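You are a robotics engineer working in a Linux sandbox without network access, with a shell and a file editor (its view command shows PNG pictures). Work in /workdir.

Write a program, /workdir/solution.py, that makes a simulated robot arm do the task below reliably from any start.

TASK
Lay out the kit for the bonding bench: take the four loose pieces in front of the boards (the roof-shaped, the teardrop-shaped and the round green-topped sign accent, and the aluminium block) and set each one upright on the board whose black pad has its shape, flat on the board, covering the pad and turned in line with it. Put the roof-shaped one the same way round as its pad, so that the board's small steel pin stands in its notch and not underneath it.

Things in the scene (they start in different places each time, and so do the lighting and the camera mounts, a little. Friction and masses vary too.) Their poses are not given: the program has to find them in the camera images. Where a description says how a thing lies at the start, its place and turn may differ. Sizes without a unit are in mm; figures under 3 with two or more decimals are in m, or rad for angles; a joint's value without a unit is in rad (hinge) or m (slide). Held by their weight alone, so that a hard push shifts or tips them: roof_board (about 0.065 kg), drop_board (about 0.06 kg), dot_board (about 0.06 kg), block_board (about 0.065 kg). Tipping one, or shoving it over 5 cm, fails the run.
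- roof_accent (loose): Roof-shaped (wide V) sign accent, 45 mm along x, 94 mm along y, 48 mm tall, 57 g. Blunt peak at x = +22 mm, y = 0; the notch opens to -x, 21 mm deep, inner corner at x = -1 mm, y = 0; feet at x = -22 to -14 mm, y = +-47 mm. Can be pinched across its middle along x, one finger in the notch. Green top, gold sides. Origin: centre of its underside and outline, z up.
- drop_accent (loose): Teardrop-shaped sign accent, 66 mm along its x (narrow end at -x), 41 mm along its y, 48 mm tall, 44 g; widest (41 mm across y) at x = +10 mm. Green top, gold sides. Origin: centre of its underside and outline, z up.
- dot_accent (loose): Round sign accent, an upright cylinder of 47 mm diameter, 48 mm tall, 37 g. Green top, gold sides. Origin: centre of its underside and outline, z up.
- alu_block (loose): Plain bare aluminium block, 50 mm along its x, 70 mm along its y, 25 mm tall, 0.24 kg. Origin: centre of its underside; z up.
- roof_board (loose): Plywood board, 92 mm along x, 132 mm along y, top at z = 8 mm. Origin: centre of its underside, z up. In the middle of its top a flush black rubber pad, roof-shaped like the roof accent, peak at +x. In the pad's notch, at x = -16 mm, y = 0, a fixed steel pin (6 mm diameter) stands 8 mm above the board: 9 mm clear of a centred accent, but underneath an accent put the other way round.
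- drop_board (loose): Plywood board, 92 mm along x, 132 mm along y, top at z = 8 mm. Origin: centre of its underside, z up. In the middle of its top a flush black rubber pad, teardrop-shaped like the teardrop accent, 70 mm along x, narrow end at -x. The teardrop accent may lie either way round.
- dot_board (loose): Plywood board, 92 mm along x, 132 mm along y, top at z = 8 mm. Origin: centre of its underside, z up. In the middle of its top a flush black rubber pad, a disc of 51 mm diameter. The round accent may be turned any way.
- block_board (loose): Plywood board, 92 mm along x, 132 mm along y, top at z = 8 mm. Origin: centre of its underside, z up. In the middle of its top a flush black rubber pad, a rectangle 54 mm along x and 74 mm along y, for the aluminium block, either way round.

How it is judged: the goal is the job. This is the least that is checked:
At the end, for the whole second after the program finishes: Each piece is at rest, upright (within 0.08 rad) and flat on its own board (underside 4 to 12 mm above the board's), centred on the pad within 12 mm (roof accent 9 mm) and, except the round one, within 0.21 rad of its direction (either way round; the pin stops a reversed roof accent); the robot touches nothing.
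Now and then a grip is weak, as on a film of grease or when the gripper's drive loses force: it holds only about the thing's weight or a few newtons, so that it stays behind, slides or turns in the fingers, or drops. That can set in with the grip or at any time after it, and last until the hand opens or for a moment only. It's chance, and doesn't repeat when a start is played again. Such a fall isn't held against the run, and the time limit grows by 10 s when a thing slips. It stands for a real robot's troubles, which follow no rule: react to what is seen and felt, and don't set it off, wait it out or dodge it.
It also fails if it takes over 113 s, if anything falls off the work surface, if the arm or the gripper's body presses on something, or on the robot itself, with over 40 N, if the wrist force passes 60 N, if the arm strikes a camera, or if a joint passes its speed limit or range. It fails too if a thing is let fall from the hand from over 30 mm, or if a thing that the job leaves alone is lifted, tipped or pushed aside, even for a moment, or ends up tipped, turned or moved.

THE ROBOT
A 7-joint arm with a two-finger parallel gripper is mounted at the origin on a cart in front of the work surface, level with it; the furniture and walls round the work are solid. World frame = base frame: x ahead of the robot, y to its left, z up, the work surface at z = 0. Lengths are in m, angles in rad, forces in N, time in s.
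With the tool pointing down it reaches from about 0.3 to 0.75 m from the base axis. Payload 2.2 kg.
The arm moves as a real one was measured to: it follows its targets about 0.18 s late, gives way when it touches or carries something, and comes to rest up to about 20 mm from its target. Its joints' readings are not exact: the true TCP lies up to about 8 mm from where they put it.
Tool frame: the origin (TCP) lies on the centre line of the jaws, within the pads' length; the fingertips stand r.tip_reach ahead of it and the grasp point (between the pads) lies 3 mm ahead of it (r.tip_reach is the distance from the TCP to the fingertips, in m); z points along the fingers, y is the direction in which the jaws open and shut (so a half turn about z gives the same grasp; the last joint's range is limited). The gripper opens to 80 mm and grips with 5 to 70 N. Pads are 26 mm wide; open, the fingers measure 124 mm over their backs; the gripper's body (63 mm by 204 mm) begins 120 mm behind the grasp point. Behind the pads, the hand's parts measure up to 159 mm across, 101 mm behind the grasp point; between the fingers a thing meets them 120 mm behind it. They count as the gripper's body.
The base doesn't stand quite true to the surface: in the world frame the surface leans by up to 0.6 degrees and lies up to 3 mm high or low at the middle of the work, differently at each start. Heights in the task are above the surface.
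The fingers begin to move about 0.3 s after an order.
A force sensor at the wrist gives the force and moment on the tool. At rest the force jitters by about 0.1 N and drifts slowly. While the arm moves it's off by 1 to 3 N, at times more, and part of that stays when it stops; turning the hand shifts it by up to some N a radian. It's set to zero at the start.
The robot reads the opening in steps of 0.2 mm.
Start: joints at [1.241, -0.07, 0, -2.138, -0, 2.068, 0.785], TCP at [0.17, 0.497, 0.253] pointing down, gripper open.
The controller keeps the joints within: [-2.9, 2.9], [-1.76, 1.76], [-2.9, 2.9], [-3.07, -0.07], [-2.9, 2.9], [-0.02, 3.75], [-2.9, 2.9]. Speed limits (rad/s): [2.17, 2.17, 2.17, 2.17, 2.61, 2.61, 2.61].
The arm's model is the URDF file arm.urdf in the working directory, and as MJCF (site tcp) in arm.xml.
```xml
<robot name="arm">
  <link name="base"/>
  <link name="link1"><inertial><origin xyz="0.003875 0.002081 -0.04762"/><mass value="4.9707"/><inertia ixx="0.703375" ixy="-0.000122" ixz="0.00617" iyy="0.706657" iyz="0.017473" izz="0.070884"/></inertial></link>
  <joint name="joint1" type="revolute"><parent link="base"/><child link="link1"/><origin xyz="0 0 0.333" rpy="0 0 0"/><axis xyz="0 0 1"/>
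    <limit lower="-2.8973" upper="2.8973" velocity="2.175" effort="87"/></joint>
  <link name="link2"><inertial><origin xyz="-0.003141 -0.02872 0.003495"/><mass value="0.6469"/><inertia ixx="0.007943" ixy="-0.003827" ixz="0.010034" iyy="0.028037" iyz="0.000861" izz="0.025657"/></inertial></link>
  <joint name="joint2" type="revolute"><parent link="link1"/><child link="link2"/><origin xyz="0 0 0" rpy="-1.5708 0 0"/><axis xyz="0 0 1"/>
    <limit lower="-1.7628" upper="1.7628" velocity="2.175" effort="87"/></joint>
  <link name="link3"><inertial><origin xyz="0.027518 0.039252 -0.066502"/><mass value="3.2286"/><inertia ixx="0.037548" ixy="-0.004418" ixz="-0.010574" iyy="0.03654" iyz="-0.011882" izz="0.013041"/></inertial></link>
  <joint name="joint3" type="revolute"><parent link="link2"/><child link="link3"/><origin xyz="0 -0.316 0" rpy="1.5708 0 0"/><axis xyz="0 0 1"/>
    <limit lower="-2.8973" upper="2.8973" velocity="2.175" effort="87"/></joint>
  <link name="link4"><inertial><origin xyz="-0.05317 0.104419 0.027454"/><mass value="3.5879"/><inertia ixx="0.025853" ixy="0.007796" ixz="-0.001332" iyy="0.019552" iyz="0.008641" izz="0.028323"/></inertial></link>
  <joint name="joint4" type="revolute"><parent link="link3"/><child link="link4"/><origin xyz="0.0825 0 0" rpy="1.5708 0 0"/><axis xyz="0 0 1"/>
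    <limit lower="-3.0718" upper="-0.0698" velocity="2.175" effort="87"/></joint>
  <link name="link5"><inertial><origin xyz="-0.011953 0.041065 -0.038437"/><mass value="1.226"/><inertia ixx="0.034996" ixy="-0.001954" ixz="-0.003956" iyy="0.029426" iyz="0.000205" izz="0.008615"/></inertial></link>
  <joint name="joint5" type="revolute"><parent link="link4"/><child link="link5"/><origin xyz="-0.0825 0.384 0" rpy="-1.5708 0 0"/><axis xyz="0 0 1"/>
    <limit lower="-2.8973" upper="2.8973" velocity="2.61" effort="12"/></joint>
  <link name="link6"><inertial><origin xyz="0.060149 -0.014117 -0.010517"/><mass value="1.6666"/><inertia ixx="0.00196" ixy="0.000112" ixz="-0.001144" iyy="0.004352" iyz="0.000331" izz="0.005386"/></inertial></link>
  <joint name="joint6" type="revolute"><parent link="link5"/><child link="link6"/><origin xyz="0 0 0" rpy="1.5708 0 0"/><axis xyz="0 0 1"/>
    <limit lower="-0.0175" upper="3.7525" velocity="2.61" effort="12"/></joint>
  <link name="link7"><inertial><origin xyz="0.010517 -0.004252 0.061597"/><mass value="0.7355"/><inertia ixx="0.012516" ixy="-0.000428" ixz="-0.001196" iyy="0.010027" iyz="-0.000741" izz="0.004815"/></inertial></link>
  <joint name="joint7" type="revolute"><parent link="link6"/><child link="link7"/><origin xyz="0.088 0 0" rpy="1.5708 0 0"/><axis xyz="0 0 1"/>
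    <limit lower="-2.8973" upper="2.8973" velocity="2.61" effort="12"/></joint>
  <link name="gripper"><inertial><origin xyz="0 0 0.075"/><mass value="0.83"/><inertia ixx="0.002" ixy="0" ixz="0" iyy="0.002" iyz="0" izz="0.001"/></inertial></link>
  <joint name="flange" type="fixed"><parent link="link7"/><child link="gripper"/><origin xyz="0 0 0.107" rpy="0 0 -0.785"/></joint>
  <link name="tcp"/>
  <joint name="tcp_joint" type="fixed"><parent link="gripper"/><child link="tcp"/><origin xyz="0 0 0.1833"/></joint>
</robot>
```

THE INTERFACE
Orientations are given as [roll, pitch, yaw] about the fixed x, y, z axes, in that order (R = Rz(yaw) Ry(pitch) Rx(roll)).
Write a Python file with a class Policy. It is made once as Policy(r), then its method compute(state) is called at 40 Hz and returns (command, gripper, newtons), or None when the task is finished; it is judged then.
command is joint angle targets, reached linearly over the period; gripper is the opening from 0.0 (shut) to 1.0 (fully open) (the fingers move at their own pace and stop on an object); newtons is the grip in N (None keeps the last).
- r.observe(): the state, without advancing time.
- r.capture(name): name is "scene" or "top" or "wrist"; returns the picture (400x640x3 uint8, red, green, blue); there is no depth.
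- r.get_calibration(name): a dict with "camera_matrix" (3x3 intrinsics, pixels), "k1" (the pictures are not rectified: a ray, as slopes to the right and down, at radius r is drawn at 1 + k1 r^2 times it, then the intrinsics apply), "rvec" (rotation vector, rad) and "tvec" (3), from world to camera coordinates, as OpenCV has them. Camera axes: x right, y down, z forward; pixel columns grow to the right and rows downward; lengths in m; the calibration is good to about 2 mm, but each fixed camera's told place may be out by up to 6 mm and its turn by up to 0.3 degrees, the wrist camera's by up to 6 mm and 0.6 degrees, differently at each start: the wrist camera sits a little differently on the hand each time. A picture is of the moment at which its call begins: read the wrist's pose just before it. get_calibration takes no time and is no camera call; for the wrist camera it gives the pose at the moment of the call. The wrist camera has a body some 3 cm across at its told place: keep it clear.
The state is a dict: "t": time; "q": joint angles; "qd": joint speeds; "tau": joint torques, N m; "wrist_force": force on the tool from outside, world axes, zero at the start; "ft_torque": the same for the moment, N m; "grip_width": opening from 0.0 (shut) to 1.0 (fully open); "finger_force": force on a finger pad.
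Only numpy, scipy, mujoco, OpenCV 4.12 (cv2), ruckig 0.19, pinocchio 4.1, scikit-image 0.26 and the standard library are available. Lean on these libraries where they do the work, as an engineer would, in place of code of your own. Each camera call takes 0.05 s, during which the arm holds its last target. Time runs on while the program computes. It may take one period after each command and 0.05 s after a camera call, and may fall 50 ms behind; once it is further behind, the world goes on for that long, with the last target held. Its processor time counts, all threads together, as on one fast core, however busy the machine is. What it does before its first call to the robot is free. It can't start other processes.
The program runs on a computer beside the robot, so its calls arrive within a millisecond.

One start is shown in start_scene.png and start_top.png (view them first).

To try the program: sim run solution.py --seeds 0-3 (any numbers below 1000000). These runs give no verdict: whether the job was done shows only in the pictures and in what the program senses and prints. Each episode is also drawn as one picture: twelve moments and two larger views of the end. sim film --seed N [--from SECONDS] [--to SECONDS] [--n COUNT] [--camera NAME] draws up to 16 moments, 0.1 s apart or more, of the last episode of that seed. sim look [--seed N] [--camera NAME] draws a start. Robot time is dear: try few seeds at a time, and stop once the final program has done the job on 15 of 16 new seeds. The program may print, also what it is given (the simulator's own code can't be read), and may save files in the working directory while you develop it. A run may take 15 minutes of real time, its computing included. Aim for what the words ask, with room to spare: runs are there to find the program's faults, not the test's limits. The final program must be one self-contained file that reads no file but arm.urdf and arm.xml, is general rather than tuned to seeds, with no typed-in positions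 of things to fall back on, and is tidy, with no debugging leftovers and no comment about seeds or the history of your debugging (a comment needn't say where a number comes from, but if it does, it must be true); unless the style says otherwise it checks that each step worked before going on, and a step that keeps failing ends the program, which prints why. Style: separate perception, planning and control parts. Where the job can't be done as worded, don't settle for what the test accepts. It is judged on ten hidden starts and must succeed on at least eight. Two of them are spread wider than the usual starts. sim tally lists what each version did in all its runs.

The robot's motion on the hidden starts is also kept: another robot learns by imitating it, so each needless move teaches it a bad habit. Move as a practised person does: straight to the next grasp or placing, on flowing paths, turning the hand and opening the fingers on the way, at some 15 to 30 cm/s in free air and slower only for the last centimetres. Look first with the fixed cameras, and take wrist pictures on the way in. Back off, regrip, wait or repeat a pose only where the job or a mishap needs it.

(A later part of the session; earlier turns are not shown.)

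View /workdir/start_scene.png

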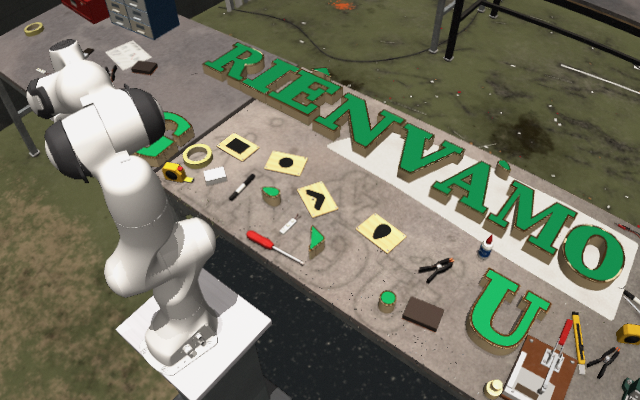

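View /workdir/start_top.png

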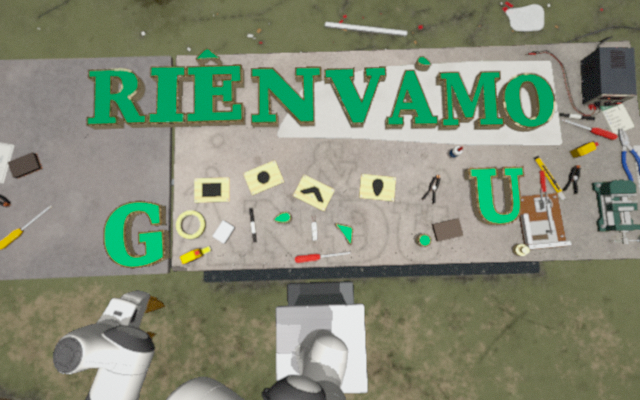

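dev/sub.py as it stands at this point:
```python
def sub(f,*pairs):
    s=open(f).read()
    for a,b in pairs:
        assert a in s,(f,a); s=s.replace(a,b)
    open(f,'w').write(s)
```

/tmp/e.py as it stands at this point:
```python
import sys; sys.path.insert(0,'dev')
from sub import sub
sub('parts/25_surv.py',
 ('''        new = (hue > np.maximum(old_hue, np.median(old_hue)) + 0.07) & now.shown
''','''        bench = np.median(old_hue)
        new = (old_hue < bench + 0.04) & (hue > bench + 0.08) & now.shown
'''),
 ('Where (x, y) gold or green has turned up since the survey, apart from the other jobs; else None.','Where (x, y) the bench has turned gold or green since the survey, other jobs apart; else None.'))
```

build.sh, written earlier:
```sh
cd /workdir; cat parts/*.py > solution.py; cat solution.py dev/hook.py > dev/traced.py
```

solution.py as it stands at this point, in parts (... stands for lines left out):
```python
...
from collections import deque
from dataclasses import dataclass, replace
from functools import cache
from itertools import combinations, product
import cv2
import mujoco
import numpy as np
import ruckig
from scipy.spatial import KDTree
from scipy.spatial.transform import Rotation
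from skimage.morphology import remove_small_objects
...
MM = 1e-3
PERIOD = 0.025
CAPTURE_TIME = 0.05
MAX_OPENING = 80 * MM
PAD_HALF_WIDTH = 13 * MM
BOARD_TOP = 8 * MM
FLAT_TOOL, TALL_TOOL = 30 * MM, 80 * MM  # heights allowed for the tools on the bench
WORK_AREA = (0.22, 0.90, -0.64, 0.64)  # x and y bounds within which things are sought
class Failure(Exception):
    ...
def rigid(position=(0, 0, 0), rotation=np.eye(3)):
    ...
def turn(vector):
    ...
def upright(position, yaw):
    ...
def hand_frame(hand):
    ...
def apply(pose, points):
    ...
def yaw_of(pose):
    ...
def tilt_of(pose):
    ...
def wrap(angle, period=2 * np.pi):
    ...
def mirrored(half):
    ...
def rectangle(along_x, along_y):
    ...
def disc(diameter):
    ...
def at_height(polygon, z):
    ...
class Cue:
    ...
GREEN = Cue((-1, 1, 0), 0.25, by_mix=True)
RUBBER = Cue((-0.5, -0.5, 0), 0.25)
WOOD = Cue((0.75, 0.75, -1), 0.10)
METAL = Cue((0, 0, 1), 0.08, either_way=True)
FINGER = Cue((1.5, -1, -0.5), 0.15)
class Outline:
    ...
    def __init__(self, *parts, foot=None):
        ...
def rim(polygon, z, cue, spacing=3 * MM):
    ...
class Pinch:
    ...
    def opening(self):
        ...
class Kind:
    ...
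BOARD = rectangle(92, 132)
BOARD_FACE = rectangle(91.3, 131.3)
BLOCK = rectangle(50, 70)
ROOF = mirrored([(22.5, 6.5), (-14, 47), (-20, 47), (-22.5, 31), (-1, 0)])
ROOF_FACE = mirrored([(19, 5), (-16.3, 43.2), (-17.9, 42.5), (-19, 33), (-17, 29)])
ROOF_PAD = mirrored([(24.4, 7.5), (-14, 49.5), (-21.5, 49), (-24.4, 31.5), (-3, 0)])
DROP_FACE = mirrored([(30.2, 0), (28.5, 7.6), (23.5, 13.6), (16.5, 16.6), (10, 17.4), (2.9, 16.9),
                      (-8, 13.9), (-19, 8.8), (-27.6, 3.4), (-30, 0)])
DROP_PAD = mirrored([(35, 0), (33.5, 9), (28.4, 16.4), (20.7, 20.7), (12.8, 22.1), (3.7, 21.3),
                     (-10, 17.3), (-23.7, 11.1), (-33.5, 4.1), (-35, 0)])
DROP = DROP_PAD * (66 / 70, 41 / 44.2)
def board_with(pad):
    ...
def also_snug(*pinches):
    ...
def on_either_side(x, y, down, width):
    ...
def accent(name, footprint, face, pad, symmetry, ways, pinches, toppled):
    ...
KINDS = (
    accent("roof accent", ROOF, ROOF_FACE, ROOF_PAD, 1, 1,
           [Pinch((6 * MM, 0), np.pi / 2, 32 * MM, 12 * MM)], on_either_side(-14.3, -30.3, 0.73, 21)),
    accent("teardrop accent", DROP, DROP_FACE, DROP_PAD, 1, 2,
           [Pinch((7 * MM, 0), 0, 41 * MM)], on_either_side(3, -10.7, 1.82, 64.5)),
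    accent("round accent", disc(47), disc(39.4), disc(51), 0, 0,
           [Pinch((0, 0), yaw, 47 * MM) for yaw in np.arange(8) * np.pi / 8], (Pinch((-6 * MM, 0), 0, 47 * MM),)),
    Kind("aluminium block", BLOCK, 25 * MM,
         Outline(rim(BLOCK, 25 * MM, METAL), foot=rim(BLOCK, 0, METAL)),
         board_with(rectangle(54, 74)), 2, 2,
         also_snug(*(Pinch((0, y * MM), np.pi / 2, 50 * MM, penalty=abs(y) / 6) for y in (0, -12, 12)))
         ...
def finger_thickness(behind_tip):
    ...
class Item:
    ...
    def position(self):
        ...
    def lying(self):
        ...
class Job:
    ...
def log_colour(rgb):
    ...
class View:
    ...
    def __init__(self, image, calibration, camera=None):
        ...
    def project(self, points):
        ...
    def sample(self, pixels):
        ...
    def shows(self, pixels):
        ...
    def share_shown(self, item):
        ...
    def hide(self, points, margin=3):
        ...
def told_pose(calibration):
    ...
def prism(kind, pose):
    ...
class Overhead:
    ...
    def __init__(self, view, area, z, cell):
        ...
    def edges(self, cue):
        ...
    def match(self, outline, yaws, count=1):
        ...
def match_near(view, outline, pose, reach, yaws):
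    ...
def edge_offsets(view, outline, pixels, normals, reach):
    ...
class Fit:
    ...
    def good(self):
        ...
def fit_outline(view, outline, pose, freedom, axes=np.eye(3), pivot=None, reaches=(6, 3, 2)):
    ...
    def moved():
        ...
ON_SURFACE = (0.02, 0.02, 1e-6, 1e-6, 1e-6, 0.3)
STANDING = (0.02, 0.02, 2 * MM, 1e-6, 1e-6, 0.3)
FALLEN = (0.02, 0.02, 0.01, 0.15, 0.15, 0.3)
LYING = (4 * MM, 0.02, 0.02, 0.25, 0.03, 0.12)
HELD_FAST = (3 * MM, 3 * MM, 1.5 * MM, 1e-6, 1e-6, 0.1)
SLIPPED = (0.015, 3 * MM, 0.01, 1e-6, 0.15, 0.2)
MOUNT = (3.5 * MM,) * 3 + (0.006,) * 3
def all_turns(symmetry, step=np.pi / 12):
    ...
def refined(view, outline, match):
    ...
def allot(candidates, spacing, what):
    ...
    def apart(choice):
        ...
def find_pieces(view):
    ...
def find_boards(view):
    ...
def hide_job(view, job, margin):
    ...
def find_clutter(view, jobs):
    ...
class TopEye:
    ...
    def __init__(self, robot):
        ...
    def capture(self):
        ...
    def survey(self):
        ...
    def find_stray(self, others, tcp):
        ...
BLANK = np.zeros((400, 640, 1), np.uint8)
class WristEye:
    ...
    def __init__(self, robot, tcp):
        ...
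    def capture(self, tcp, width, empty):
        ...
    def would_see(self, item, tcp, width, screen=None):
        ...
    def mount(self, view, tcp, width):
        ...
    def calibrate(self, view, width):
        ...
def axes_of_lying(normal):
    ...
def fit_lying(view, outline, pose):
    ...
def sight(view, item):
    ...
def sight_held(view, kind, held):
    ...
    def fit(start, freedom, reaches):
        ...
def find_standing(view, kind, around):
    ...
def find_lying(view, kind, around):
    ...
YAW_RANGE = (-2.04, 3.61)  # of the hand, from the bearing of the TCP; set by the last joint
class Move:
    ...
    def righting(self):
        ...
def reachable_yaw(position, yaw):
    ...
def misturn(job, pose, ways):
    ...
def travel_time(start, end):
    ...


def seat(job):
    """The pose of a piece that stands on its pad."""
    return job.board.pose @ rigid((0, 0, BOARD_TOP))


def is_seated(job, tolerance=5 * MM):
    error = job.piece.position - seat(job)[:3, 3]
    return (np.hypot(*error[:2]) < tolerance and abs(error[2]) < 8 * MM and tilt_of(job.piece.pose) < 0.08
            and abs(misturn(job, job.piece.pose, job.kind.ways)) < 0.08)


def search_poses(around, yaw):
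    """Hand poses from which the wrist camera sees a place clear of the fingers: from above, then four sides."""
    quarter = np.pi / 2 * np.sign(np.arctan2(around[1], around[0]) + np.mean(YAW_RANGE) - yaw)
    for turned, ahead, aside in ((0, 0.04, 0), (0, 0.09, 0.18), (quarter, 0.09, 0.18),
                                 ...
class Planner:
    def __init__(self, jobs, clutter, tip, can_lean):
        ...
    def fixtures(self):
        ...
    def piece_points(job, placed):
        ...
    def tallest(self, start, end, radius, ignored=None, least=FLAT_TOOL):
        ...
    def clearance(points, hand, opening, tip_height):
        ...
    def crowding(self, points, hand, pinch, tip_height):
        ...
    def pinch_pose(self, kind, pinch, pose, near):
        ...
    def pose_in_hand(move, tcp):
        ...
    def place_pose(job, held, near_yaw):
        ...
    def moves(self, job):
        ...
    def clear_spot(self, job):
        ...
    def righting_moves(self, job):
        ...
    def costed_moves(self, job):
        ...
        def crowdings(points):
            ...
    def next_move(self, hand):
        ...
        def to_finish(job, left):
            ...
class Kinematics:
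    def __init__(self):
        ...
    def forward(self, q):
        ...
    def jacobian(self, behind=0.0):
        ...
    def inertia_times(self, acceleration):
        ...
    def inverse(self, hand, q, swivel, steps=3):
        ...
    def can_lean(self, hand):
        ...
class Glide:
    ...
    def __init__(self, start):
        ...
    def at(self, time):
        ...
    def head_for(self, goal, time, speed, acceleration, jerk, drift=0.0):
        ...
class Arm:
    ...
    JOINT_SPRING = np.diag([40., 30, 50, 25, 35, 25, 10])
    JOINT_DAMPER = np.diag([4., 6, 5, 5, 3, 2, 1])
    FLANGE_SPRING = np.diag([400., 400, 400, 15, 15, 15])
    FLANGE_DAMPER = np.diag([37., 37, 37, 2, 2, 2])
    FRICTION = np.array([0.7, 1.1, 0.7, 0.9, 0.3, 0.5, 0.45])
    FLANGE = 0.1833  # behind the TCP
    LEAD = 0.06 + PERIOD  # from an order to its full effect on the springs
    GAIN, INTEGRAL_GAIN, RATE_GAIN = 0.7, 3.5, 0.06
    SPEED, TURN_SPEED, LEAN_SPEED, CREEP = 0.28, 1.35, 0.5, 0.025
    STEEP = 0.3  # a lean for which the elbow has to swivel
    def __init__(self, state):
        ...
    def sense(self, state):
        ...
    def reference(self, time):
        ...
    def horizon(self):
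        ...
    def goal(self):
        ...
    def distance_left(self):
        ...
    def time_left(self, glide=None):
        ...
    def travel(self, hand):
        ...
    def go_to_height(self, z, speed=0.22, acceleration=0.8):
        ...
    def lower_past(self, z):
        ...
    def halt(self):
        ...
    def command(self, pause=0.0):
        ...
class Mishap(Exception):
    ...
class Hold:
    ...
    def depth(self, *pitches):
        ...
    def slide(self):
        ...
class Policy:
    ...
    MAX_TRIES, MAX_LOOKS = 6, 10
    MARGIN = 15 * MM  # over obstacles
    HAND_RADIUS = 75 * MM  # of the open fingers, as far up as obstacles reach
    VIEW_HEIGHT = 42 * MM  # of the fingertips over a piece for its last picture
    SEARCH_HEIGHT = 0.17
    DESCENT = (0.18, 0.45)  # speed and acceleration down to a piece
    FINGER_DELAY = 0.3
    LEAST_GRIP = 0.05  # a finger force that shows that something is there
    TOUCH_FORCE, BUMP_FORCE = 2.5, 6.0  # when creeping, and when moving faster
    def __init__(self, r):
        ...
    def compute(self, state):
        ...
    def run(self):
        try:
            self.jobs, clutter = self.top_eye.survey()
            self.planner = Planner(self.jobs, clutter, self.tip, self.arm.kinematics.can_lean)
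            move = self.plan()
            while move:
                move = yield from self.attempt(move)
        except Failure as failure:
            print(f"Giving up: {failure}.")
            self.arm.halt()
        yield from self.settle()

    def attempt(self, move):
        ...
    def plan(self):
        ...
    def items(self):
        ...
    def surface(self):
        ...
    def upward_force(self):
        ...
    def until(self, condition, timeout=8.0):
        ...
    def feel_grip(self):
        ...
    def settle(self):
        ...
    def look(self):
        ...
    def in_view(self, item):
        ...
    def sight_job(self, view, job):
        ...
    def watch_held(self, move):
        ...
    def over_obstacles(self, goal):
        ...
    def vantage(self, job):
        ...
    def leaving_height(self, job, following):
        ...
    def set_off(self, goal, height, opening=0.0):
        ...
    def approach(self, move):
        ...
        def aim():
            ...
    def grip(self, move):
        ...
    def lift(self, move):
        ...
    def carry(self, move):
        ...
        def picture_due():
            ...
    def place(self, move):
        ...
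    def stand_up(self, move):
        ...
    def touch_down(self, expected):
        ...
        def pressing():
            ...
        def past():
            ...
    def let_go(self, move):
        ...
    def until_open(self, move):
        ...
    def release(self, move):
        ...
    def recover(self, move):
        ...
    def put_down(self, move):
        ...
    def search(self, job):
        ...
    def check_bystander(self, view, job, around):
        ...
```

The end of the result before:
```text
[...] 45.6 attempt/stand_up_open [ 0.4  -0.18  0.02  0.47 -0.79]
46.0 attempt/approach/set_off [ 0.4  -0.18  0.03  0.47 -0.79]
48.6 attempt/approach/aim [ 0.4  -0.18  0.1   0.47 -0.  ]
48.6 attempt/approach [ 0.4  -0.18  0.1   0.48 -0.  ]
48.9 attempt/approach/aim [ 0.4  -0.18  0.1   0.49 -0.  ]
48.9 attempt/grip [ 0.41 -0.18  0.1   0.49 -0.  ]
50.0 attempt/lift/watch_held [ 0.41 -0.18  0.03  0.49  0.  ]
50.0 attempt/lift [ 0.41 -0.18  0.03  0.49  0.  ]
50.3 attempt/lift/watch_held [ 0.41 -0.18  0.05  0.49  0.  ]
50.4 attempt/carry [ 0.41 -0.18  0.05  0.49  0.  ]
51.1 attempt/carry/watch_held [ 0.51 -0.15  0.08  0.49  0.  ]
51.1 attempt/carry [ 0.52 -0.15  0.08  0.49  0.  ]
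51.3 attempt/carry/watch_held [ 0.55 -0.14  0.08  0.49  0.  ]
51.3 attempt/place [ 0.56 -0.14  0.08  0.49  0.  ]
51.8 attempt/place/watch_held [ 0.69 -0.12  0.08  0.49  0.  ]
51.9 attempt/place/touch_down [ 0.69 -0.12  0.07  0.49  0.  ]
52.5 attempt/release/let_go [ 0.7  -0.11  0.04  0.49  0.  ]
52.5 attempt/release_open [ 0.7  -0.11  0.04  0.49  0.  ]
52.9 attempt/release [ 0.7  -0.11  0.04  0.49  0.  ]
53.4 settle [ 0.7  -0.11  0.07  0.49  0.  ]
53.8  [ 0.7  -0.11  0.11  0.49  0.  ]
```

```bash
cd /workdir && (cat dev/traced.py; echo 'WHO=("roof","tear","roun","alum"); MODES=[(0,.01,.05,.001),(.6,.8,.05,.001),(0,.01,.025,.001),(.6,.8,.025,.001)]'; cat dev/inject.py) > dev/faults.py && sim run dev/faults.py --seeds 13
```

```text
seed 13: ran (26.78 s, 0.61 s of it while the program computed)
  peaks (forces smoothed over 0.04 s; joint_speed as a share of its limit): {'wrist_N': 8.2, 'joint_speed': 0.6}
  printed:
    inject aluminium block at 3.0 (0, 0.01, 0.05, 0.001)
    inject teardrop accent at 9.9 (0.6, 0.8, 0.05, 0.001)
    inject round accent at 15.3 (0, 0.01, 0.025, 0.001)
    inject roof accent at 22.0 (0.6, 0.8, 0.025, 0.001)
    /workdir/data/run_1799225355262.pkl
    mount [ 1.2  3.3 -3.5] 3
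    roof  True 1 [ 1.6 -1.6 -0.7] 0.012 | teard True 1 [ 0.5 -0.9 -2.4] 0.005 | round True 1 [ 1.6 -0.6 -0.4] 0.0 | alumi True 1 [ 2.8 -0.5  0.9] -0.006 | 
seed 13 drawn, picture: /workdir/pics/film_24_13.png
1 run
```

```bash
cd /workdir && python3 dev/show.py data/run_1799225355262.pkl 0 30 | grep HELD | cut -c1-170; python3 - <<'EOF'
import pickle,numpy as np
log,pics,_=pickle.load(open('data/run_1799225355262.pkl','rb'))
for t0 in (3.0,9.9,15.3,22.0):
    print([(round(l['t'],2),round(l['finger_force'],1),round(l['grip_width']*80,1)) for l in log if t0-.1<l['t']<t0+.35])
print([round(l['finger_force'],3) for l in log[:30]])
EOF
```

```text
2.7 alum s0.62 a1.00 [-1.  -0.3 29.3] y-0.143 HELD p0.000 | 
3.1 alum s0.65 a1.00 [-1.1 -0.2 29.4] y-0.143 HELD p0.000 | Balum s0.32 a0.60 [641.8 315.3   3.7] y3.025 | Balum s0.32 a0.64 [641.7 315.4   3.8] y3.026 | 
3.9 alum s0.62 a1.00 [-1.  -0.2 29.6] y-0.134 HELD p0.000 | Balum s0.87 a0.99 [645.1 314.1   1.3] y3.033 | 
4.1 alum s0.62 a1.00 [-1.  -0.2 29.6] y-0.128 HELD p0.000 | Balum s0.72 a0.98 [645.5 314.1   0.3] y3.031 | 
4.6 alum s0.62 a1.00 [-0.9 -0.2 29.4] y-0.112 HELD p0.000 | Balum s0.38 a0.94 [645.8 315.5  -1.1] y3.027 | 
8.8 tear s0.69 a1.00 [-7.7 -0.4 39.1] y1.214 HELD p-0.000 | 
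9.2 tear s0.69 a1.00 [-7.6 -0.4 39. ] y1.214 HELD p-0.000 | 
9.9 tear s0.69 a1.00 [-7.6 -0.4 39. ] y0.749 HELD p-0.000 | Btear s0.55 a0.81 [ 612.6 -149.3   -1.2] y-0.523 | 
10.5 tear s0.69 a1.00 [-7.6 -0.3 39.1] y0.110 HELD p-0.000 | Btear s1.00 a0.90 [ 614.3 -146.6   -1.3] y-0.516 | 
11.0 tear s0.69 a1.00 [-7.6 -0.3 39.2] y-0.458 HELD p-0.000 | Btear s0.60 a0.94 [ 615.6 -145.4   -3. ] y-0.527 | 
15.0 roun s0.66 a1.00 [-0.9 -0.2 39.2] y0.236 HELD p0.000 | 
15.4 roun s0.66 a1.00 [-0.9 -0.2 39.2] y0.241 HELD p0.000 | 
16.2 roun s0.66 a1.00 [-0.9 -0.2 39.2] y0.239 HELD p0.000 | Broun s0.44 a0.97 [719.6  18.7  -3.6] y-2.852 | 
16.9 roun s0.66 a1.00 [-0.9 -0.2 39.3] y0.234 HELD p0.000 | Broun s0.41 a1.00 [718.   22.2  -3.9] y-2.845 | 
17.2 roun s0.66 a1.00 [-0.9 -0.2 39.3] y0.235 HELD p0.000 | Broun s0.46 a1.00 [717.3  22.9  -3.3] y-2.847 | 
20.9 roof s0.54 a1.00 [-1.6  6.9 39. ] y-0.210 HELD p-0.000 | 
21.3 roof s0.54 a1.00 [-1.4  7.  38.7] y-0.208 HELD p-0.000 | 
22.1 roof s0.54 a1.00 [-1.3  7.  38.5] y-0.210 HELD p-0.000 | 
22.3 roof s0.55 a1.00 [-1.1  6.9 38.6] y-0.226 HELD p-0.000 | Broof s0.54 a0.97 [ 621.5 -340.    -2.2] y-0.256 | 
22.4 roof s0.55 a1.00 [-1.2  6.9 38.8] y-0.229 HELD p-0.000 | Broof s0.68 a0.98 [ 621.6 -340.4   -2.5] y-0.260 | 
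23.0 roof s0.55 a0.98 [-1.1  6.9 38.7] y-0.254 HELD p-0.000 | Broof s0.43 a0.95 [ 622.8 -339.7   -3.6] y-0.259 | 
[(2.91, 40.0, 47.6), (2.93, 40.0, 47.6), (2.96, 40.0, 47.6), (2.98, 40.0, 47.6), (3.01, 40.0, 47.6), (3.03, 40.0, 47.6), (3.06, 40.0, 47.6), (3.08, 17.6, 48.1), (3.16, 40.0, 47.6), (3.18, 40.0, 47.6), (3.21, 40.0, 47.6), (3.23, 40.0, 47.6), (3.26, 40.0, 47.6), (3.28, 40.0, 47.6), (3.31, 40.0, 47.6), (3.33, 40.0, 47.6)]
[(9.81, 25.0, 38.4), (9.83, 25.0, 38.4), (9.86, 25.0, 38.4), (9.88, 12.7, 38.9), (9.91, 9.6, 39.1), (9.93, 16.0, 38.6), (10.01, 25.0, 38.4), (10.03, 25.0, 38.4), (10.06, 25.0, 38.4), (10.08, 25.0, 38.4), (10.11, 25.2, 38.2), (10.13, 25.0, 38.2), (10.16, 25.0, 38.2), (10.18, 25.0, 38.2), (10.21, 25.0, 38.2), (10.23, 25.0, 38.2)]
[(15.21, 25.0, 42.3), (15.23, 25.0, 42.3), (15.26, 25.0, 42.3), (15.28, 25.0, 42.3), (15.31, 25.0, 42.3), (15.33, 25.0, 42.3), (15.36, 25.0, 42.3), (15.38, 25.0, 42.3), (15.46, 25.0, 42.3), (15.48, 25.0, 42.3), (15.51, 25.0, 42.3), (15.53, 25.0, 42.3), (15.56, 25.0, 42.3), (15.58, 25.0, 42.3), (15.61, 25.0, 42.3), (15.63, 25.0, 42.3)]
[(21.91, 21.9, 28.5), (21.93, 21.9, 28.5), (21.96, 21.9, 28.5), (21.98, 21.9, 28.5), (22.01, 21.9, 28.5), (22.03, 15.1, 29.0), (22.06, 19.9, 28.7), (22.08, 21.9, 28.5), (22.16, 21.9, 28.5), (22.18, 21.9, 28.5), (22.21, 21.9, 28.5), (22.23, 27.8, 28.0), (22.26, 14.2, 29.0), (22.28, 11.2, 29.5), (22.31, 10.3, 29.7)]
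[0.0, 0.0, 0.0, 0.0, 0.0, 0.0, 0.0, 0.0, 0.0, 0.0, 0.0, 0.0, 0.0, 0.0, 0.0, 0.0, 0.0, 0.0, 0.0, 0.0, 0.0, 0.0, 0.0, 0.0, 0.0, 0.0, 0.0, 0.0, 0.0, 0.0]
```

```bash
cd /workdir && python3 - <<'EOF'
import pickle,numpy as np
log,pics,_=pickle.load(open('data/run_1799225355262.pkl','rb'))
print([(round(l['t'],2),round(l['finger_force'],1),round(l['grip_width']*80,1)) for l in log if 20.7<l['t']<24.5][::2])
EOF
(cat dev/traced.py; echo 'WHO=("roof","tear","roun","alum"); MODES=[(0,.01,.125,.006),(.6,.8,.125,.006),(0,.01,.1,.006),(.5,.7,.1,.006)]'; cat dev/inject.py) > dev/faults.py && sim run dev/faults.py --seeds 13
```

```text
[(20.71, 0.0, 47.6), (20.76, 0.0, 42.7), (20.81, 0.0, 37.9), (20.86, 0.5, 33.1), (20.91, 22.3, 28.5), (21.01, 21.9, 28.5), (21.06, 21.9, 28.5), (21.11, 21.9, 28.5), (21.16, 21.9, 28.5), (21.21, 21.9, 28.5), (21.26, 21.9, 28.5), (21.36, 21.9, 28.5), (21.41, 21.9, 28.5), (21.46, 21.9, 28.5), (21.51, 21.9, 28.5), (21.56, 21.9, 28.5), (21.61, 21.9, 28.5), (21.66, 21.9, 28.5), (21.71, 21.9, 28.5), (21.76, 21.9, 28.5), (21.81, 21.9, 28.5), (21.86, 21.9, 28.5), (21.91, 21.9, 28.5), (21.96, 21.9, 28.5), (22.01, 21.9, 28.5), (22.06, 19.9, 28.7), (22.16, 21.9, 28.5), (22.21, 21.9, 28.5), (22.26, 14.2, 29.0), (22.31, 10.3, 29.7), (22.46, 9.8, 29.7), (22.51, 9.8, 29.7), (22.56, 9.8, 29.7), (22.61, 9.8, 29.7), (22.66, 9.8, 29.7), (22.71, 9.8, 29.7), (22.76, 9.8, 29.7), (22.81, 9.8, 29.7), (22.86, 9.8, 29.7), (22.91, 9.8, 29.7), (22.96, 9.8, 29.7), (23.01, 9.8, 29.7), (23.11, 9.8, 29.7), (23.16, 9.8, 29.7), (23.21, 9.8, 29.7), (23.26, 9.8, 29.7), (23.31, 9.8, 29.7), (23.36, 9.8, 29.7), (23.41, 9.8, 29.7), (23.46, 9.8, 29.7), (23.51, 9.8, 29.7), (23.56, 9.8, 29.7), (23.61, 9.8, 29.7), (23.66, 9.8, 29.7), (23.71, 9.8, 29.7), (23.76, 9.8, 29.7), (23.81, 9.8, 29.7), (23.86, 9.8, 29.7), (23.91, 9.8, 29.7), (23.96, 9.8, 29.7), (24.01, 9.8, 29.7), (24.06, 24.5, 28.3), (24.11, 24.5, 28.3), (24.16, 24.5, 28.3), (24.21, 24.6, 28.3), (24.26, 24.6, 28.3), (24.31, 24.6, 28.3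), (24.36, 13.8, 29.0), (24.41, 0.1, 32.4), (24.46, 0.0, 36.7)]
seed 13: ran (59.43 s, 1.3 s of it while the program computed)
  peaks (forces smoothed over 0.04 s; joint_speed as a share of its limit): {'wrist_N': 4.88, 'joint_speed': 0.71}
  printed:
    inject aluminium block at 2.9 (0, 0.01, 0.125, 0.006)
    3.3 s: the aluminium block is not in the fingers as it should be.
    inject teardrop accent at 13.2 (0.6, 0.8, 0.125, 0.006)
    13.5 s: the teardrop accent is not in the fingers as it should be.
    inject roof accent at 23.5 (0, 0.01, 0.1, 0.006)
    inject round accent at 30.2 (0.5, 0.7, 0.1, 0.006)
    30.5 s: the round accent is not in the fingers as it should be.
    /workdir/data/run_1799225462437.pkl
    mount [ 1.1  3.4 -3.6] 3
    roof  True 1 [ 0.6 -0.7 -1.8] -0.001 | teard True 3 [ 0.3  0.4 -2. ] -3.14 | round True 2 [ 1.5 -0.9 -1.5] 0.0 | alumi True 2 [ 2.9 -0.6  0.8] -0.005 | 
seed 13 drawn, picture: /workdir/pics/film_25_13.png
1 run
```

```bash
cd /workdir && cat > dev/steps.py <<'EOF'
import pickle,numpy as np,sys
log,pics,_=pickle.load(open(sys.argv[1],'rb'))
p=None
for l in log:
    s='/'.join([x for x in l['step'].split('/')[:3] if x not in('until','look','aim','watch_held','attempt','set_off','let_go','until_open')])
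    if s!=p: print(f"{l['t']:.1f} {s}",np.round(l['ref'],3),round(l['finger_force'],1)); p=s
EOF
python3 dev/steps.py data/run_1799225462437.pkl; python3 dev/show.py data/run_1799225462437.pkl 2.5 18 | cut -c1-200
```

View /workdir/pics/w.png

```text
0.0 approach [0.17  0.496 0.25  1.241 0.   ] 0.0
1.8 grip [0.395 0.432 0.076 1.403 0.   ] 0.0
2.6 lift [0.405 0.425 0.029 1.429 0.   ] 40.0
3.0 carry [0.405 0.425 0.056 1.429 0.   ] 13.8
3.3 recover/search [0.405 0.425 0.108 1.429 0.   ] 0.0
4.2 approach [0.399 0.386 0.17  1.429 0.   ] 0.0
4.9 grip [0.4   0.424 0.088 1.431 0.   ] 0.0
6.0 lift [0.398 0.425 0.029 1.434 0.   ] 40.0
6.4 carry [0.398 0.425 0.057 1.434 0.   ] 40.0
7.4 place [0.508 0.376 0.127 1.441 0.   ] 40.0
7.9 place/touch_down [0.635 0.324 0.125 1.456 0.   ] 40.0
9.0 release [0.646 0.316 0.035 1.455 0.   ] 40.0
9.6 approach [0.646 0.316 0.042 1.455 0.   ] 0.0
11.0 grip [0.398 0.221 0.111 1.257 0.   ] 0.0
12.1 lift [0.389 0.215 0.037 1.224 0.   ] 25.0
12.5 carry [0.389 0.215 0.058 1.224 0.   ] 25.0
13.5 recover/search [0.488 0.064 0.099 0.505 0.   ] 0.0
20.2 approach [0.352 0.233 0.17  0.226 0.   ] 0.0
22.0 grip [ 0.57  -0.02   0.112  1.341  0.   ] 0.0
23.2 lift [ 0.58  -0.029  0.037  1.392  0.   ] 23.2
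23.6 carry [ 0.58  -0.029  0.057  1.392  0.   ] 23.2
24.9 place [ 0.619 -0.296  0.085  1.272  0.   ] 22.9
25.5 place/touch_down [ 0.629 -0.34   0.065  1.242  0.   ] 22.9
26.4 release [ 0.628 -0.344  0.043  1.235  0.   ] 23.2
27.2 approach [ 0.628 -0.344  0.068  1.235  0.   ] 0.0
28.2 grip [ 0.482 -0.305  0.106  1.923  0.   ] 0.0
29.2 lift [ 0.478 -0.304  0.035  1.956  0.   ] 25.0
29.6 carry [ 0.478 -0.304  0.055  1.956  0.   ] 25.0
30.5 recover/search [ 0.568 -0.18   0.081  2.349  0.   ] 0.0
31.9 approach [ 0.596 -0.209  0.17   2.528  0.   ] 0.0
32.6 grip [ 0.555 -0.21   0.106  2.708  0.   ] 0.0
33.5 lift [ 0.552 -0.209  0.035  2.724  0.   ] 25.0
33.9 carry [ 0.552 -0.209  0.055  2.724  0.   ] 25.0
34.8 place [ 0.64  -0.091  0.08   2.724  0.   ] 25.0
35.6 place/touch_down [0.721 0.019 0.054 2.724 0.   ] 25.0
36.7 release [0.719 0.021 0.041 2.724 0.   ] 25.0
37.6 approach [0.719 0.021 0.071 2.724 0.   ] 0.0
38.8 grip [0.488 0.085 0.105 3.051 0.241] 0.0
40.1 lift [0.481 0.096 0.027 3.082 0.262] 25.0
40.5 stand_up [0.481 0.096 0.049 3.082 0.262] 25.0
42.6 stand_up/put_down [ 0.509  0.073  0.085  2.272 -0.   ] 25.0
46.5 stand_up [ 0.513  0.069  0.027  2.234 -1.047] 25.0
46.9 approach [ 0.513  0.069  0.029  2.234 -1.047] 0.0
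52.0 grip [0.521 0.075 0.105 0.337 0.   ] 0.0
53.0 lift [0.523 0.077 0.035 0.32  0.   ] 25.0
53.4 carry [0.523 0.077 0.055 0.32  0.   ] 25.0
55.3 place [ 0.597 -0.107  0.081  2.339  0.   ] 25.0
55.9 place/touch_down [ 0.61  -0.135  0.062  2.591  0.   ] 25.0
56.6 release [ 0.611 -0.138  0.042  2.605  0.   ] 25.0
57.5 settle [ 0.611 -0.138  0.072  2.605  0.   ] 0.0
57.9  [ 0.611 -0.138  0.116  2.605  0.   ] 0.0
2.6 alum s0.62 a1.00 [-1.  -0.3 29.3] y-0.143 HELD p0.000 | 
3.0 alum s0.65 a1.00 [-1.1 -0.3 29.5] y-0.143 HELD p0.000 | Balum s0.32 a0.64 [641.6 315.4   3.7] y3.024 | Balum s0.32 a0.62 [641.6 315.4   3.8] y3.025 | 
3.3 alum s0.55 a0.11 [-1.1  2.1 29.8] y-0.076 HELD p0.000 | alum s0.56 a0.29 [-8.4  3.5 49.7] y-0.123 HELD p0.077 | alum s0.59 a0.28 [-2.9  3.7 47.7] y-0.116 HELD p-0.017 | alum s0.57 a0.20 [-5.6  1.5
4.2 alum s1.00 a1.00 [400.4 424.7   2. ] y-0.138 | alum s1.00 a1.00 [400.7 425.4   2.4] y-0.140 | alum s1.00 a0.93 [400.7 425.1   8.9] y-0.136 | alum s1.00 a1.00 [400.9 425.6   3.1] y-0.139 | 
4.3 alum s1.00 a1.00 [400.4 424.7   1.9] y-0.139 | Balum s1.00 a0.88 [647.9 312.7   0.6] y3.027 | 
4.9 alum s1.00 a1.00 [397.6 425.1   0.5] y-0.137 | Balum s0.70 a0.90 [643.5 314.8   3.5] y3.021 | 
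6.0 alum s0.62 a1.00 [-1.  -0.2 28.7] y-0.134 HELD p-0.001 | 
6.4 alum s0.62 a1.00 [-1.  -0.3 28.8] y-0.134 HELD p-0.001 | Balum s0.29 a0.65 [641.9 315.2   4.1] y3.020 | Balum s0.29 a0.64 [641.  316.3   4.9] y-0.104 | 
7.2 alum s0.62 a1.00 [-1.  -0.2 29. ] y-0.138 HELD p-0.001 | Balum s0.91 a0.94 [645.2 314.2   1.8] y3.034 | 
7.4 alum s0.62 a1.00 [-1.  -0.3 28.9] y-0.134 HELD p-0.001 | Balum s0.73 a0.99 [645.6 314.    0.5] y3.032 | 
7.9 alum s0.62 a1.00 [-0.9 -0.3 28.9] y-0.113 HELD p-0.001 | Balum s0.38 a0.98 [645.9 315.3  -1.2] y3.028 | 
9.6 alum s1.00 a1.00 [647.1 315.6   6.2] y-0.112 | Balum s0.41 a0.92 [644.3 316.2  -2.5] y3.025 | 
10.8 tear s0.49 a1.00 [386.9 210.3  -0.6] y1.238 | 
11.0 tear s1.00 a1.00 [387.1 208.6  -3.1] y1.224 | 
12.1 tear s0.69 a1.00 [-7.7 -0.5 39.1] y1.216 HELD p-0.000 | 
12.5 tear s0.69 a1.00 [-7.7 -0.5 39. ] y1.216 HELD p-0.000 | 
13.2 tear s0.74 a1.00 [-7.8 -0.5 39.2] y0.776 HELD p-0.000 | Btear s0.47 a0.77 [ 612.9 -147.9    0. ] y-0.529 | 
13.5 tear s0.53 a0.00 [-7.8 -0.5 39.2] y0.498 HELD p-0.000 | tear s0.53 a0.00 [-7.8 -0.5 39.2] y0.498 HELD p-0.000 | tear s0.53 a0.00 [-7.8 -0.5 51.2] y0.498 HELD p-0.000 | tear s0.55 a0.00 [-7.8 -0.5
14.6 roof s1.00 a1.00 [574.3 -28.7  -0.6] y-0.178 | tear s0.65 a0.33 [428.5 -75.7  -1.2] y1.841 | tear s0.65 a0.35 [428.6 -81.4  -0.1] y1.850 | tear s0.70 a0.29 [430.4 -82.9  13.8] y-2.067 | tear s0.7
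16.1 roof s1.00 a1.00 [575.8 -29.7  -2.8] y-0.179 | Broof s0.94 a0.87 [ 620.2 -343.4    2.6] y-0.249 | tear s1.00 a0.19 [429.9 -85.9  -1.3] y1.877 | tear s1.00 a0.16 [431.  -83.6  -1. ] y1.890 | tear
```

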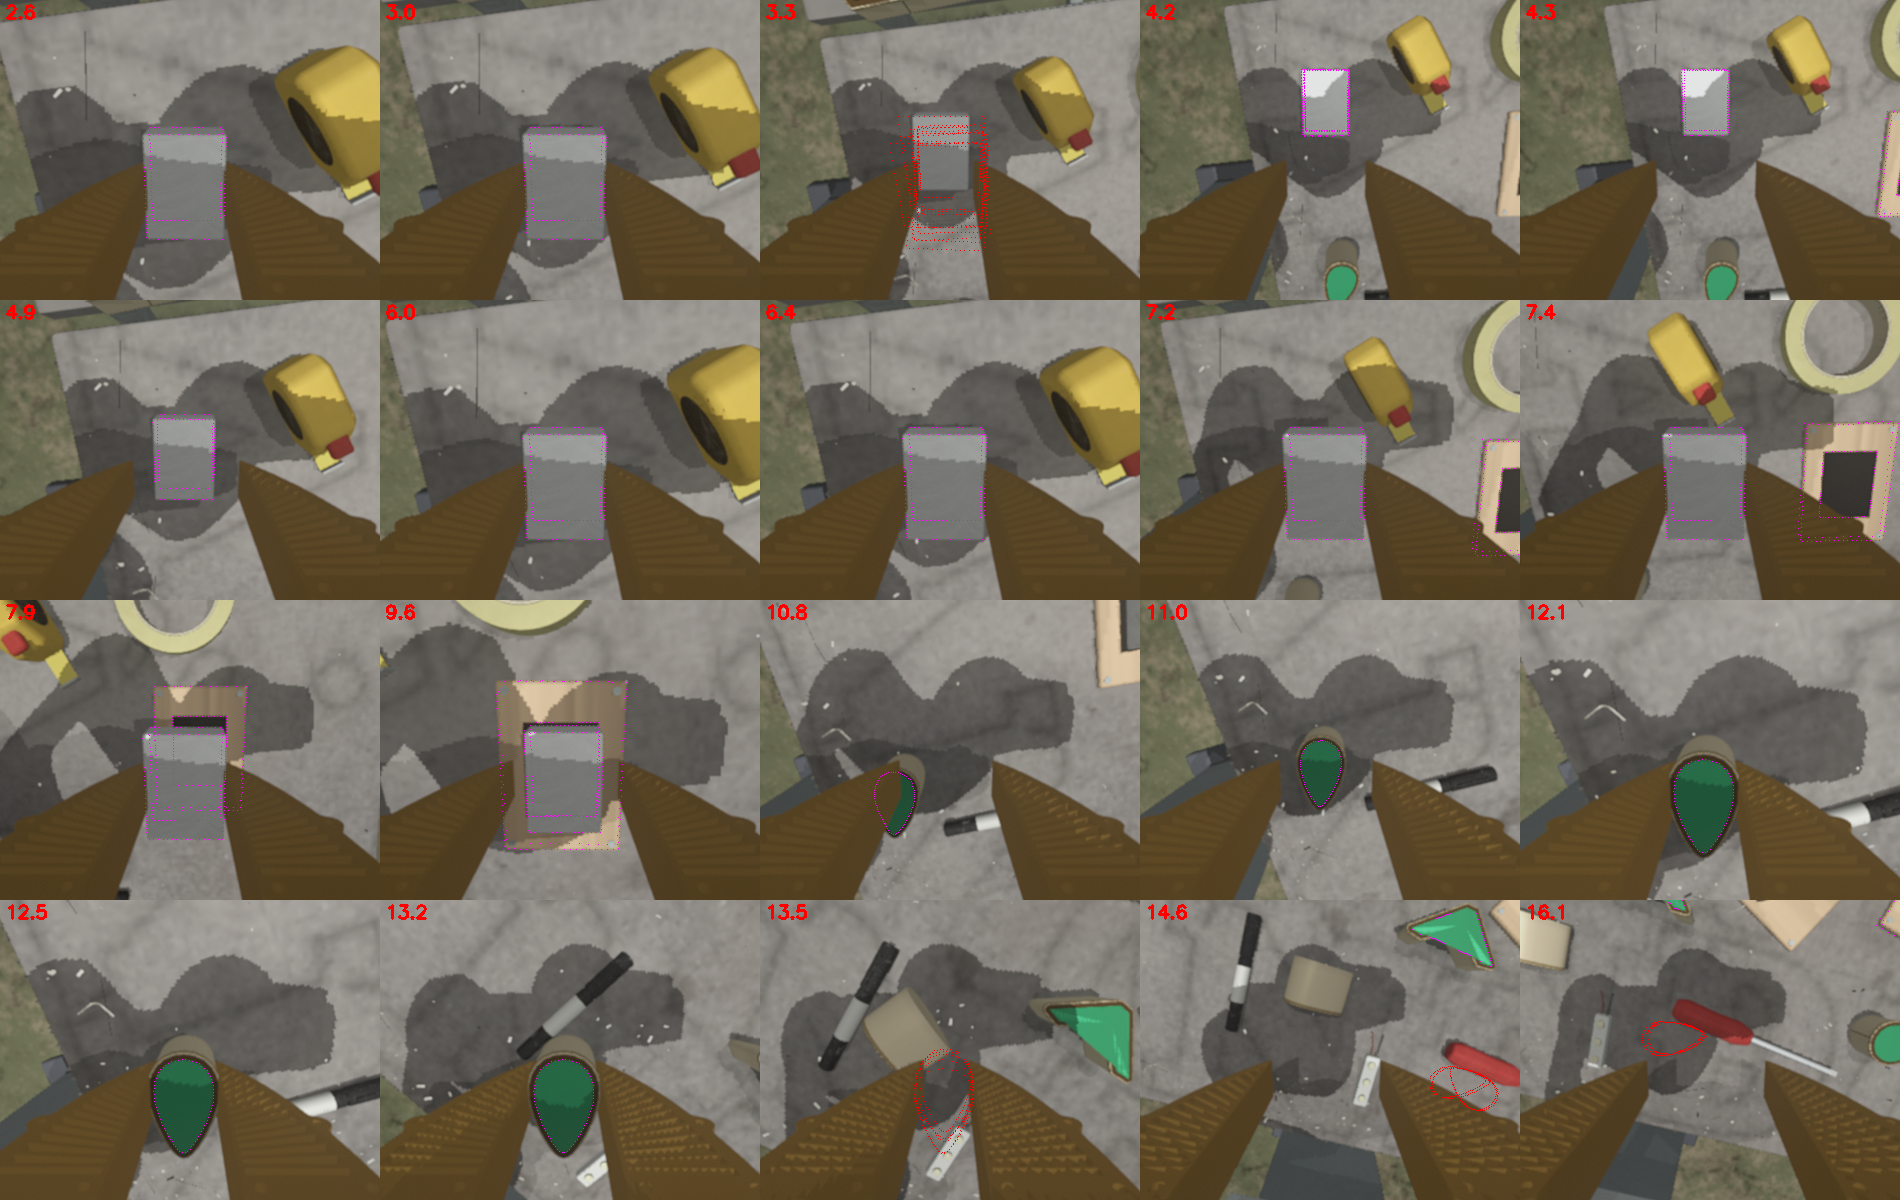

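```bash
cd /workdir && (cat dev/traced.py; cat <<'EOF'
_P3=Policy
class Policy(_P3):
    used=()
    def watch_held(s,move):
        yield from _P3.watch_held(s,move)
        h=s.hold; n=move.job.kind.name[:4]
        if h.first_pose is not None and n not in s.used:
            far=np.linalg.norm(s.arm.tcp[:2,3]-move.pick[:2])>.02
            if n in ('alum','roun') or far:
                s.used+=(n,); h.first_pose=rigid((0,0,-.009))@h.first_pose; print('fake slide',n,round(s.arm.time,1))
EOF
) > dev/faults.py && sim run dev/faults.py --seeds 14 && python3 dev/steps.py $(ls -t data/run_*.pkl | head -1)
```

```text
seed 14: ran (37.67 s, 0.67 s of it while the program computed)
  peaks (forces smoothed over 0.04 s; joint_speed as a share of its limit): {'wrist_N': 7.69, 'joint_speed': 0.75}
  printed:
    fake slide roof 5.0
    fake slide roun 11.5
    11.5 s: the round accent did not come up with the hand.
    fake slide tear 21.5
    21.5 s: the teardrop accent is sliding in the fingers.
    fake slide alum 29.8
    29.8 s: the aluminium block did not come up with the hand.
    /workdir/data/run_1799225544827.pkl
    mount [-1.2  1.4 -2.4] 3
    roof  True 1 [ 0.6  1.1 -1.1] 0.021 | teard True 2 [ 1.6 -0.6 -2.1] -0.002 | round True 2 [-0.4 -0.5 -0.7] 0.0 | alumi True 2 [ 1.  -0.5 -0.1] -0.005 | 
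seed 14 drawn, picture: /workdir/pics/film_26_14.png
1 run
0.0 approach [0.17  0.496 0.25  1.241 0.   ] 0.0
2.7 grip [ 0.519  0.278  0.116 -0.772  0.   ] 0.0
3.8 lift [ 0.52   0.281  0.035 -0.773  0.   ] 22.6
4.1 carry [ 0.52   0.281  0.055 -0.773  0.   ] 22.7
6.3 place [ 0.695 -0.119  0.084  1.684  0.   ] 22.7
6.9 place/touch_down [ 0.709 -0.163  0.063  1.912  0.   ] 22.7
7.8 release [ 0.71  -0.165  0.047  1.918  0.   ] 23.1
8.6 approach [ 0.71  -0.165  0.071  1.918  0.   ] 0.0
10.0 grip [ 0.447 -0.099  0.106  1.59   0.   ] 0.0
11.0 lift [ 0.44  -0.097  0.035  1.563  0.   ] 25.0
11.4 recover/put_down [ 0.44  -0.097  0.055  1.563  0.   ] 25.0
12.9 recover [ 0.44  -0.097  0.033  1.563  0.   ] 25.0
13.3 grip [ 0.44  -0.097  0.033  1.563  0.   ] 0.0
14.1 lift [ 0.441 -0.096  0.037  1.619  0.   ] 25.0
14.4 carry [ 0.441 -0.096  0.053  1.619  0.   ] 25.0
15.8 place [ 0.556 -0.345  0.082  0.753  0.   ] 25.0
16.4 place/touch_down [ 0.572 -0.398  0.06   0.571  0.   ] 25.0
17.3 release [ 0.572 -0.401  0.045  0.572  0.   ] 25.0
18.2 approach [ 0.572 -0.401  0.075  0.572  0.   ] 0.0
19.2 grip [ 0.434 -0.341  0.11  -0.267  0.   ] 0.0
20.3 lift [ 0.423 -0.337  0.035 -0.321  0.   ] 25.0
20.7 carry [ 0.423 -0.337  0.055 -0.321  0.   ] 25.0
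21.5 recover/put_down [ 0.488 -0.24   0.082 -0.179  0.   ] 25.0
23.0 recover [ 0.527 -0.182  0.032 -0.094  0.   ] 25.0
23.4 grip [ 0.527 -0.182  0.033 -0.094  0.   ] 0.0
24.0 lift [ 0.527 -0.181  0.035 -0.095  0.   ] 25.0
24.4 carry [ 0.527 -0.181  0.055 -0.095  0.   ] 25.0
25.1 place [ 0.587 -0.096  0.083  0.028  0.   ] 25.0
25.6 place/touch_down [0.662 0.021 0.08  0.173 0.   ] 25.0
26.7 release [0.671 0.033 0.041 0.195 0.   ] 25.0
27.5 approach [0.671 0.033 0.069 0.195 0.   ] 0.0
28.4 grip [0.546 0.04  0.085 0.505 0.   ] 0.0
29.3 lift [0.535 0.041 0.026 0.547 0.   ] 40.0
29.7 recover/put_down [0.535 0.041 0.05  0.547 0.   ] 39.9
31.1 recover [0.535 0.041 0.024 0.547 0.   ] 39.9
31.5 grip [0.535 0.041 0.025 0.547 0.   ] 0.0
32.2 lift [0.535 0.041 0.027 0.547 0.   ] 40.0
32.6 carry [0.535 0.041 0.054 0.547 0.   ] 40.0
33.2 place [0.582 0.093 0.073 0.846 0.   ] 39.9
34.0 place/touch_down [0.678 0.202 0.049 1.542 0.   ] 40.0
35.0 release [0.678 0.205 0.037 1.553 0.   ] 40.0
35.6 settle [0.678 0.205 0.041 1.553 0.   ] 0.0
36.2  [0.678 0.205 0.095 1.553 0.   ] 0.0
```

```bash
cd /workdir && cat > /tmp/e.py <<'EOF'
import sys; sys.path.insert(0,'dev')
from sub import sub
sub('parts/30_plan.py',
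 ('''def is_seated(job, tolerance=5 * MM):
    error = job.piece.position - seat(job)[:3, 3]
    return (np.hypot(*error[:2]) < tolerance and abs(error[2]) < 8 * MM and tilt_of(job.piece.pose) < 0.08
            and abs(misturn(job, job.piece.pose, job.kind.ways)) < 0.08)
''','''def seating_error(job):
    """How far a piece is off the centre of its pad, off its level and out of line with it."""
    error = job.piece.position - seat(job)[:3, 3]
    return np.hypot(*error[:2]), abs(error[2]), abs(misturn(job, job.piece.pose, job.kind.ways))


def is_seated(job, tolerance=5 * MM):
    return np.less(seating_error(job), (tolerance, 8 * MM, 0.08)).all() and tilt_of(job.piece.pose) < 0.08
'''))
sub('parts/50_task.py',
 ('''                move = yield from self.attempt(move)
''','''                move = yield from self.attempt(move)
            offset, _, angle = np.max([seating_error(job) for job in self.jobs], 0)
            print(f"All pieces are seen on their pads, within {offset / MM:.1f} mm and {angle:.3f} rad.")
'''))
EOF
python3 /tmp/e.py && sh dev/build.sh && awk 'length>120{print FILENAME":"FNR": "length}' solution.py; grep -n -i "seed\|debug\|todo" solution.py; md5sum solution.py; sim run solution.py --seeds 200-203
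```

```text
a9708397841e02dab414357cd229846d  solution.py
seed 200: ran (27.86 s, 0.61 s of it while the program computed)
  peaks (forces smoothed over 0.04 s; joint_speed as a share of its limit): {'wrist_N': 5.52, 'joint_speed': 0.57}
  printed:
    All pieces are seen on their pads, within 2.6 mm and 0.020 rad.
seed 201: ran (29.12 s, 0.62 s of it while the program computed)
  peaks (forces smoothed over 0.04 s; joint_speed as a share of its limit): {'wrist_N': 5.53, 'joint_speed': 0.75}
  printed:
    All pieces are seen on their pads, within 1.9 mm and 0.011 rad.
seed 202: ran (30.29 s, 0.64 s of it while the program computed)
  peaks (forces smoothed over 0.04 s; joint_speed as a share of its limit): {'wrist_N': 5.17, 'joint_speed': 0.79}
  printed:
    All pieces are seen on their pads, within 2.5 mm and 0.009 rad.
seed 203: ran (28.96 s, 0.63 s of it while the program computed)
  peaks (forces smoothed over 0.04 s; joint_speed as a share of its limit): {'wrist_N': 4.92, 'joint_speed': 0.75}
  printed:
    All pieces are seen on their pads, within 3.2 mm and 0.010 rad.
seed 200 drawn, picture: /workdir/pics/film_30_200.png
seed 201 drawn, picture: /workdir/pics/film_30_201.png
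seed 202 drawn, picture: /workdir/pics/film_30_202.png
seed 203 drawn, picture: /workdir/pics/film_30_203.png
4 run
```

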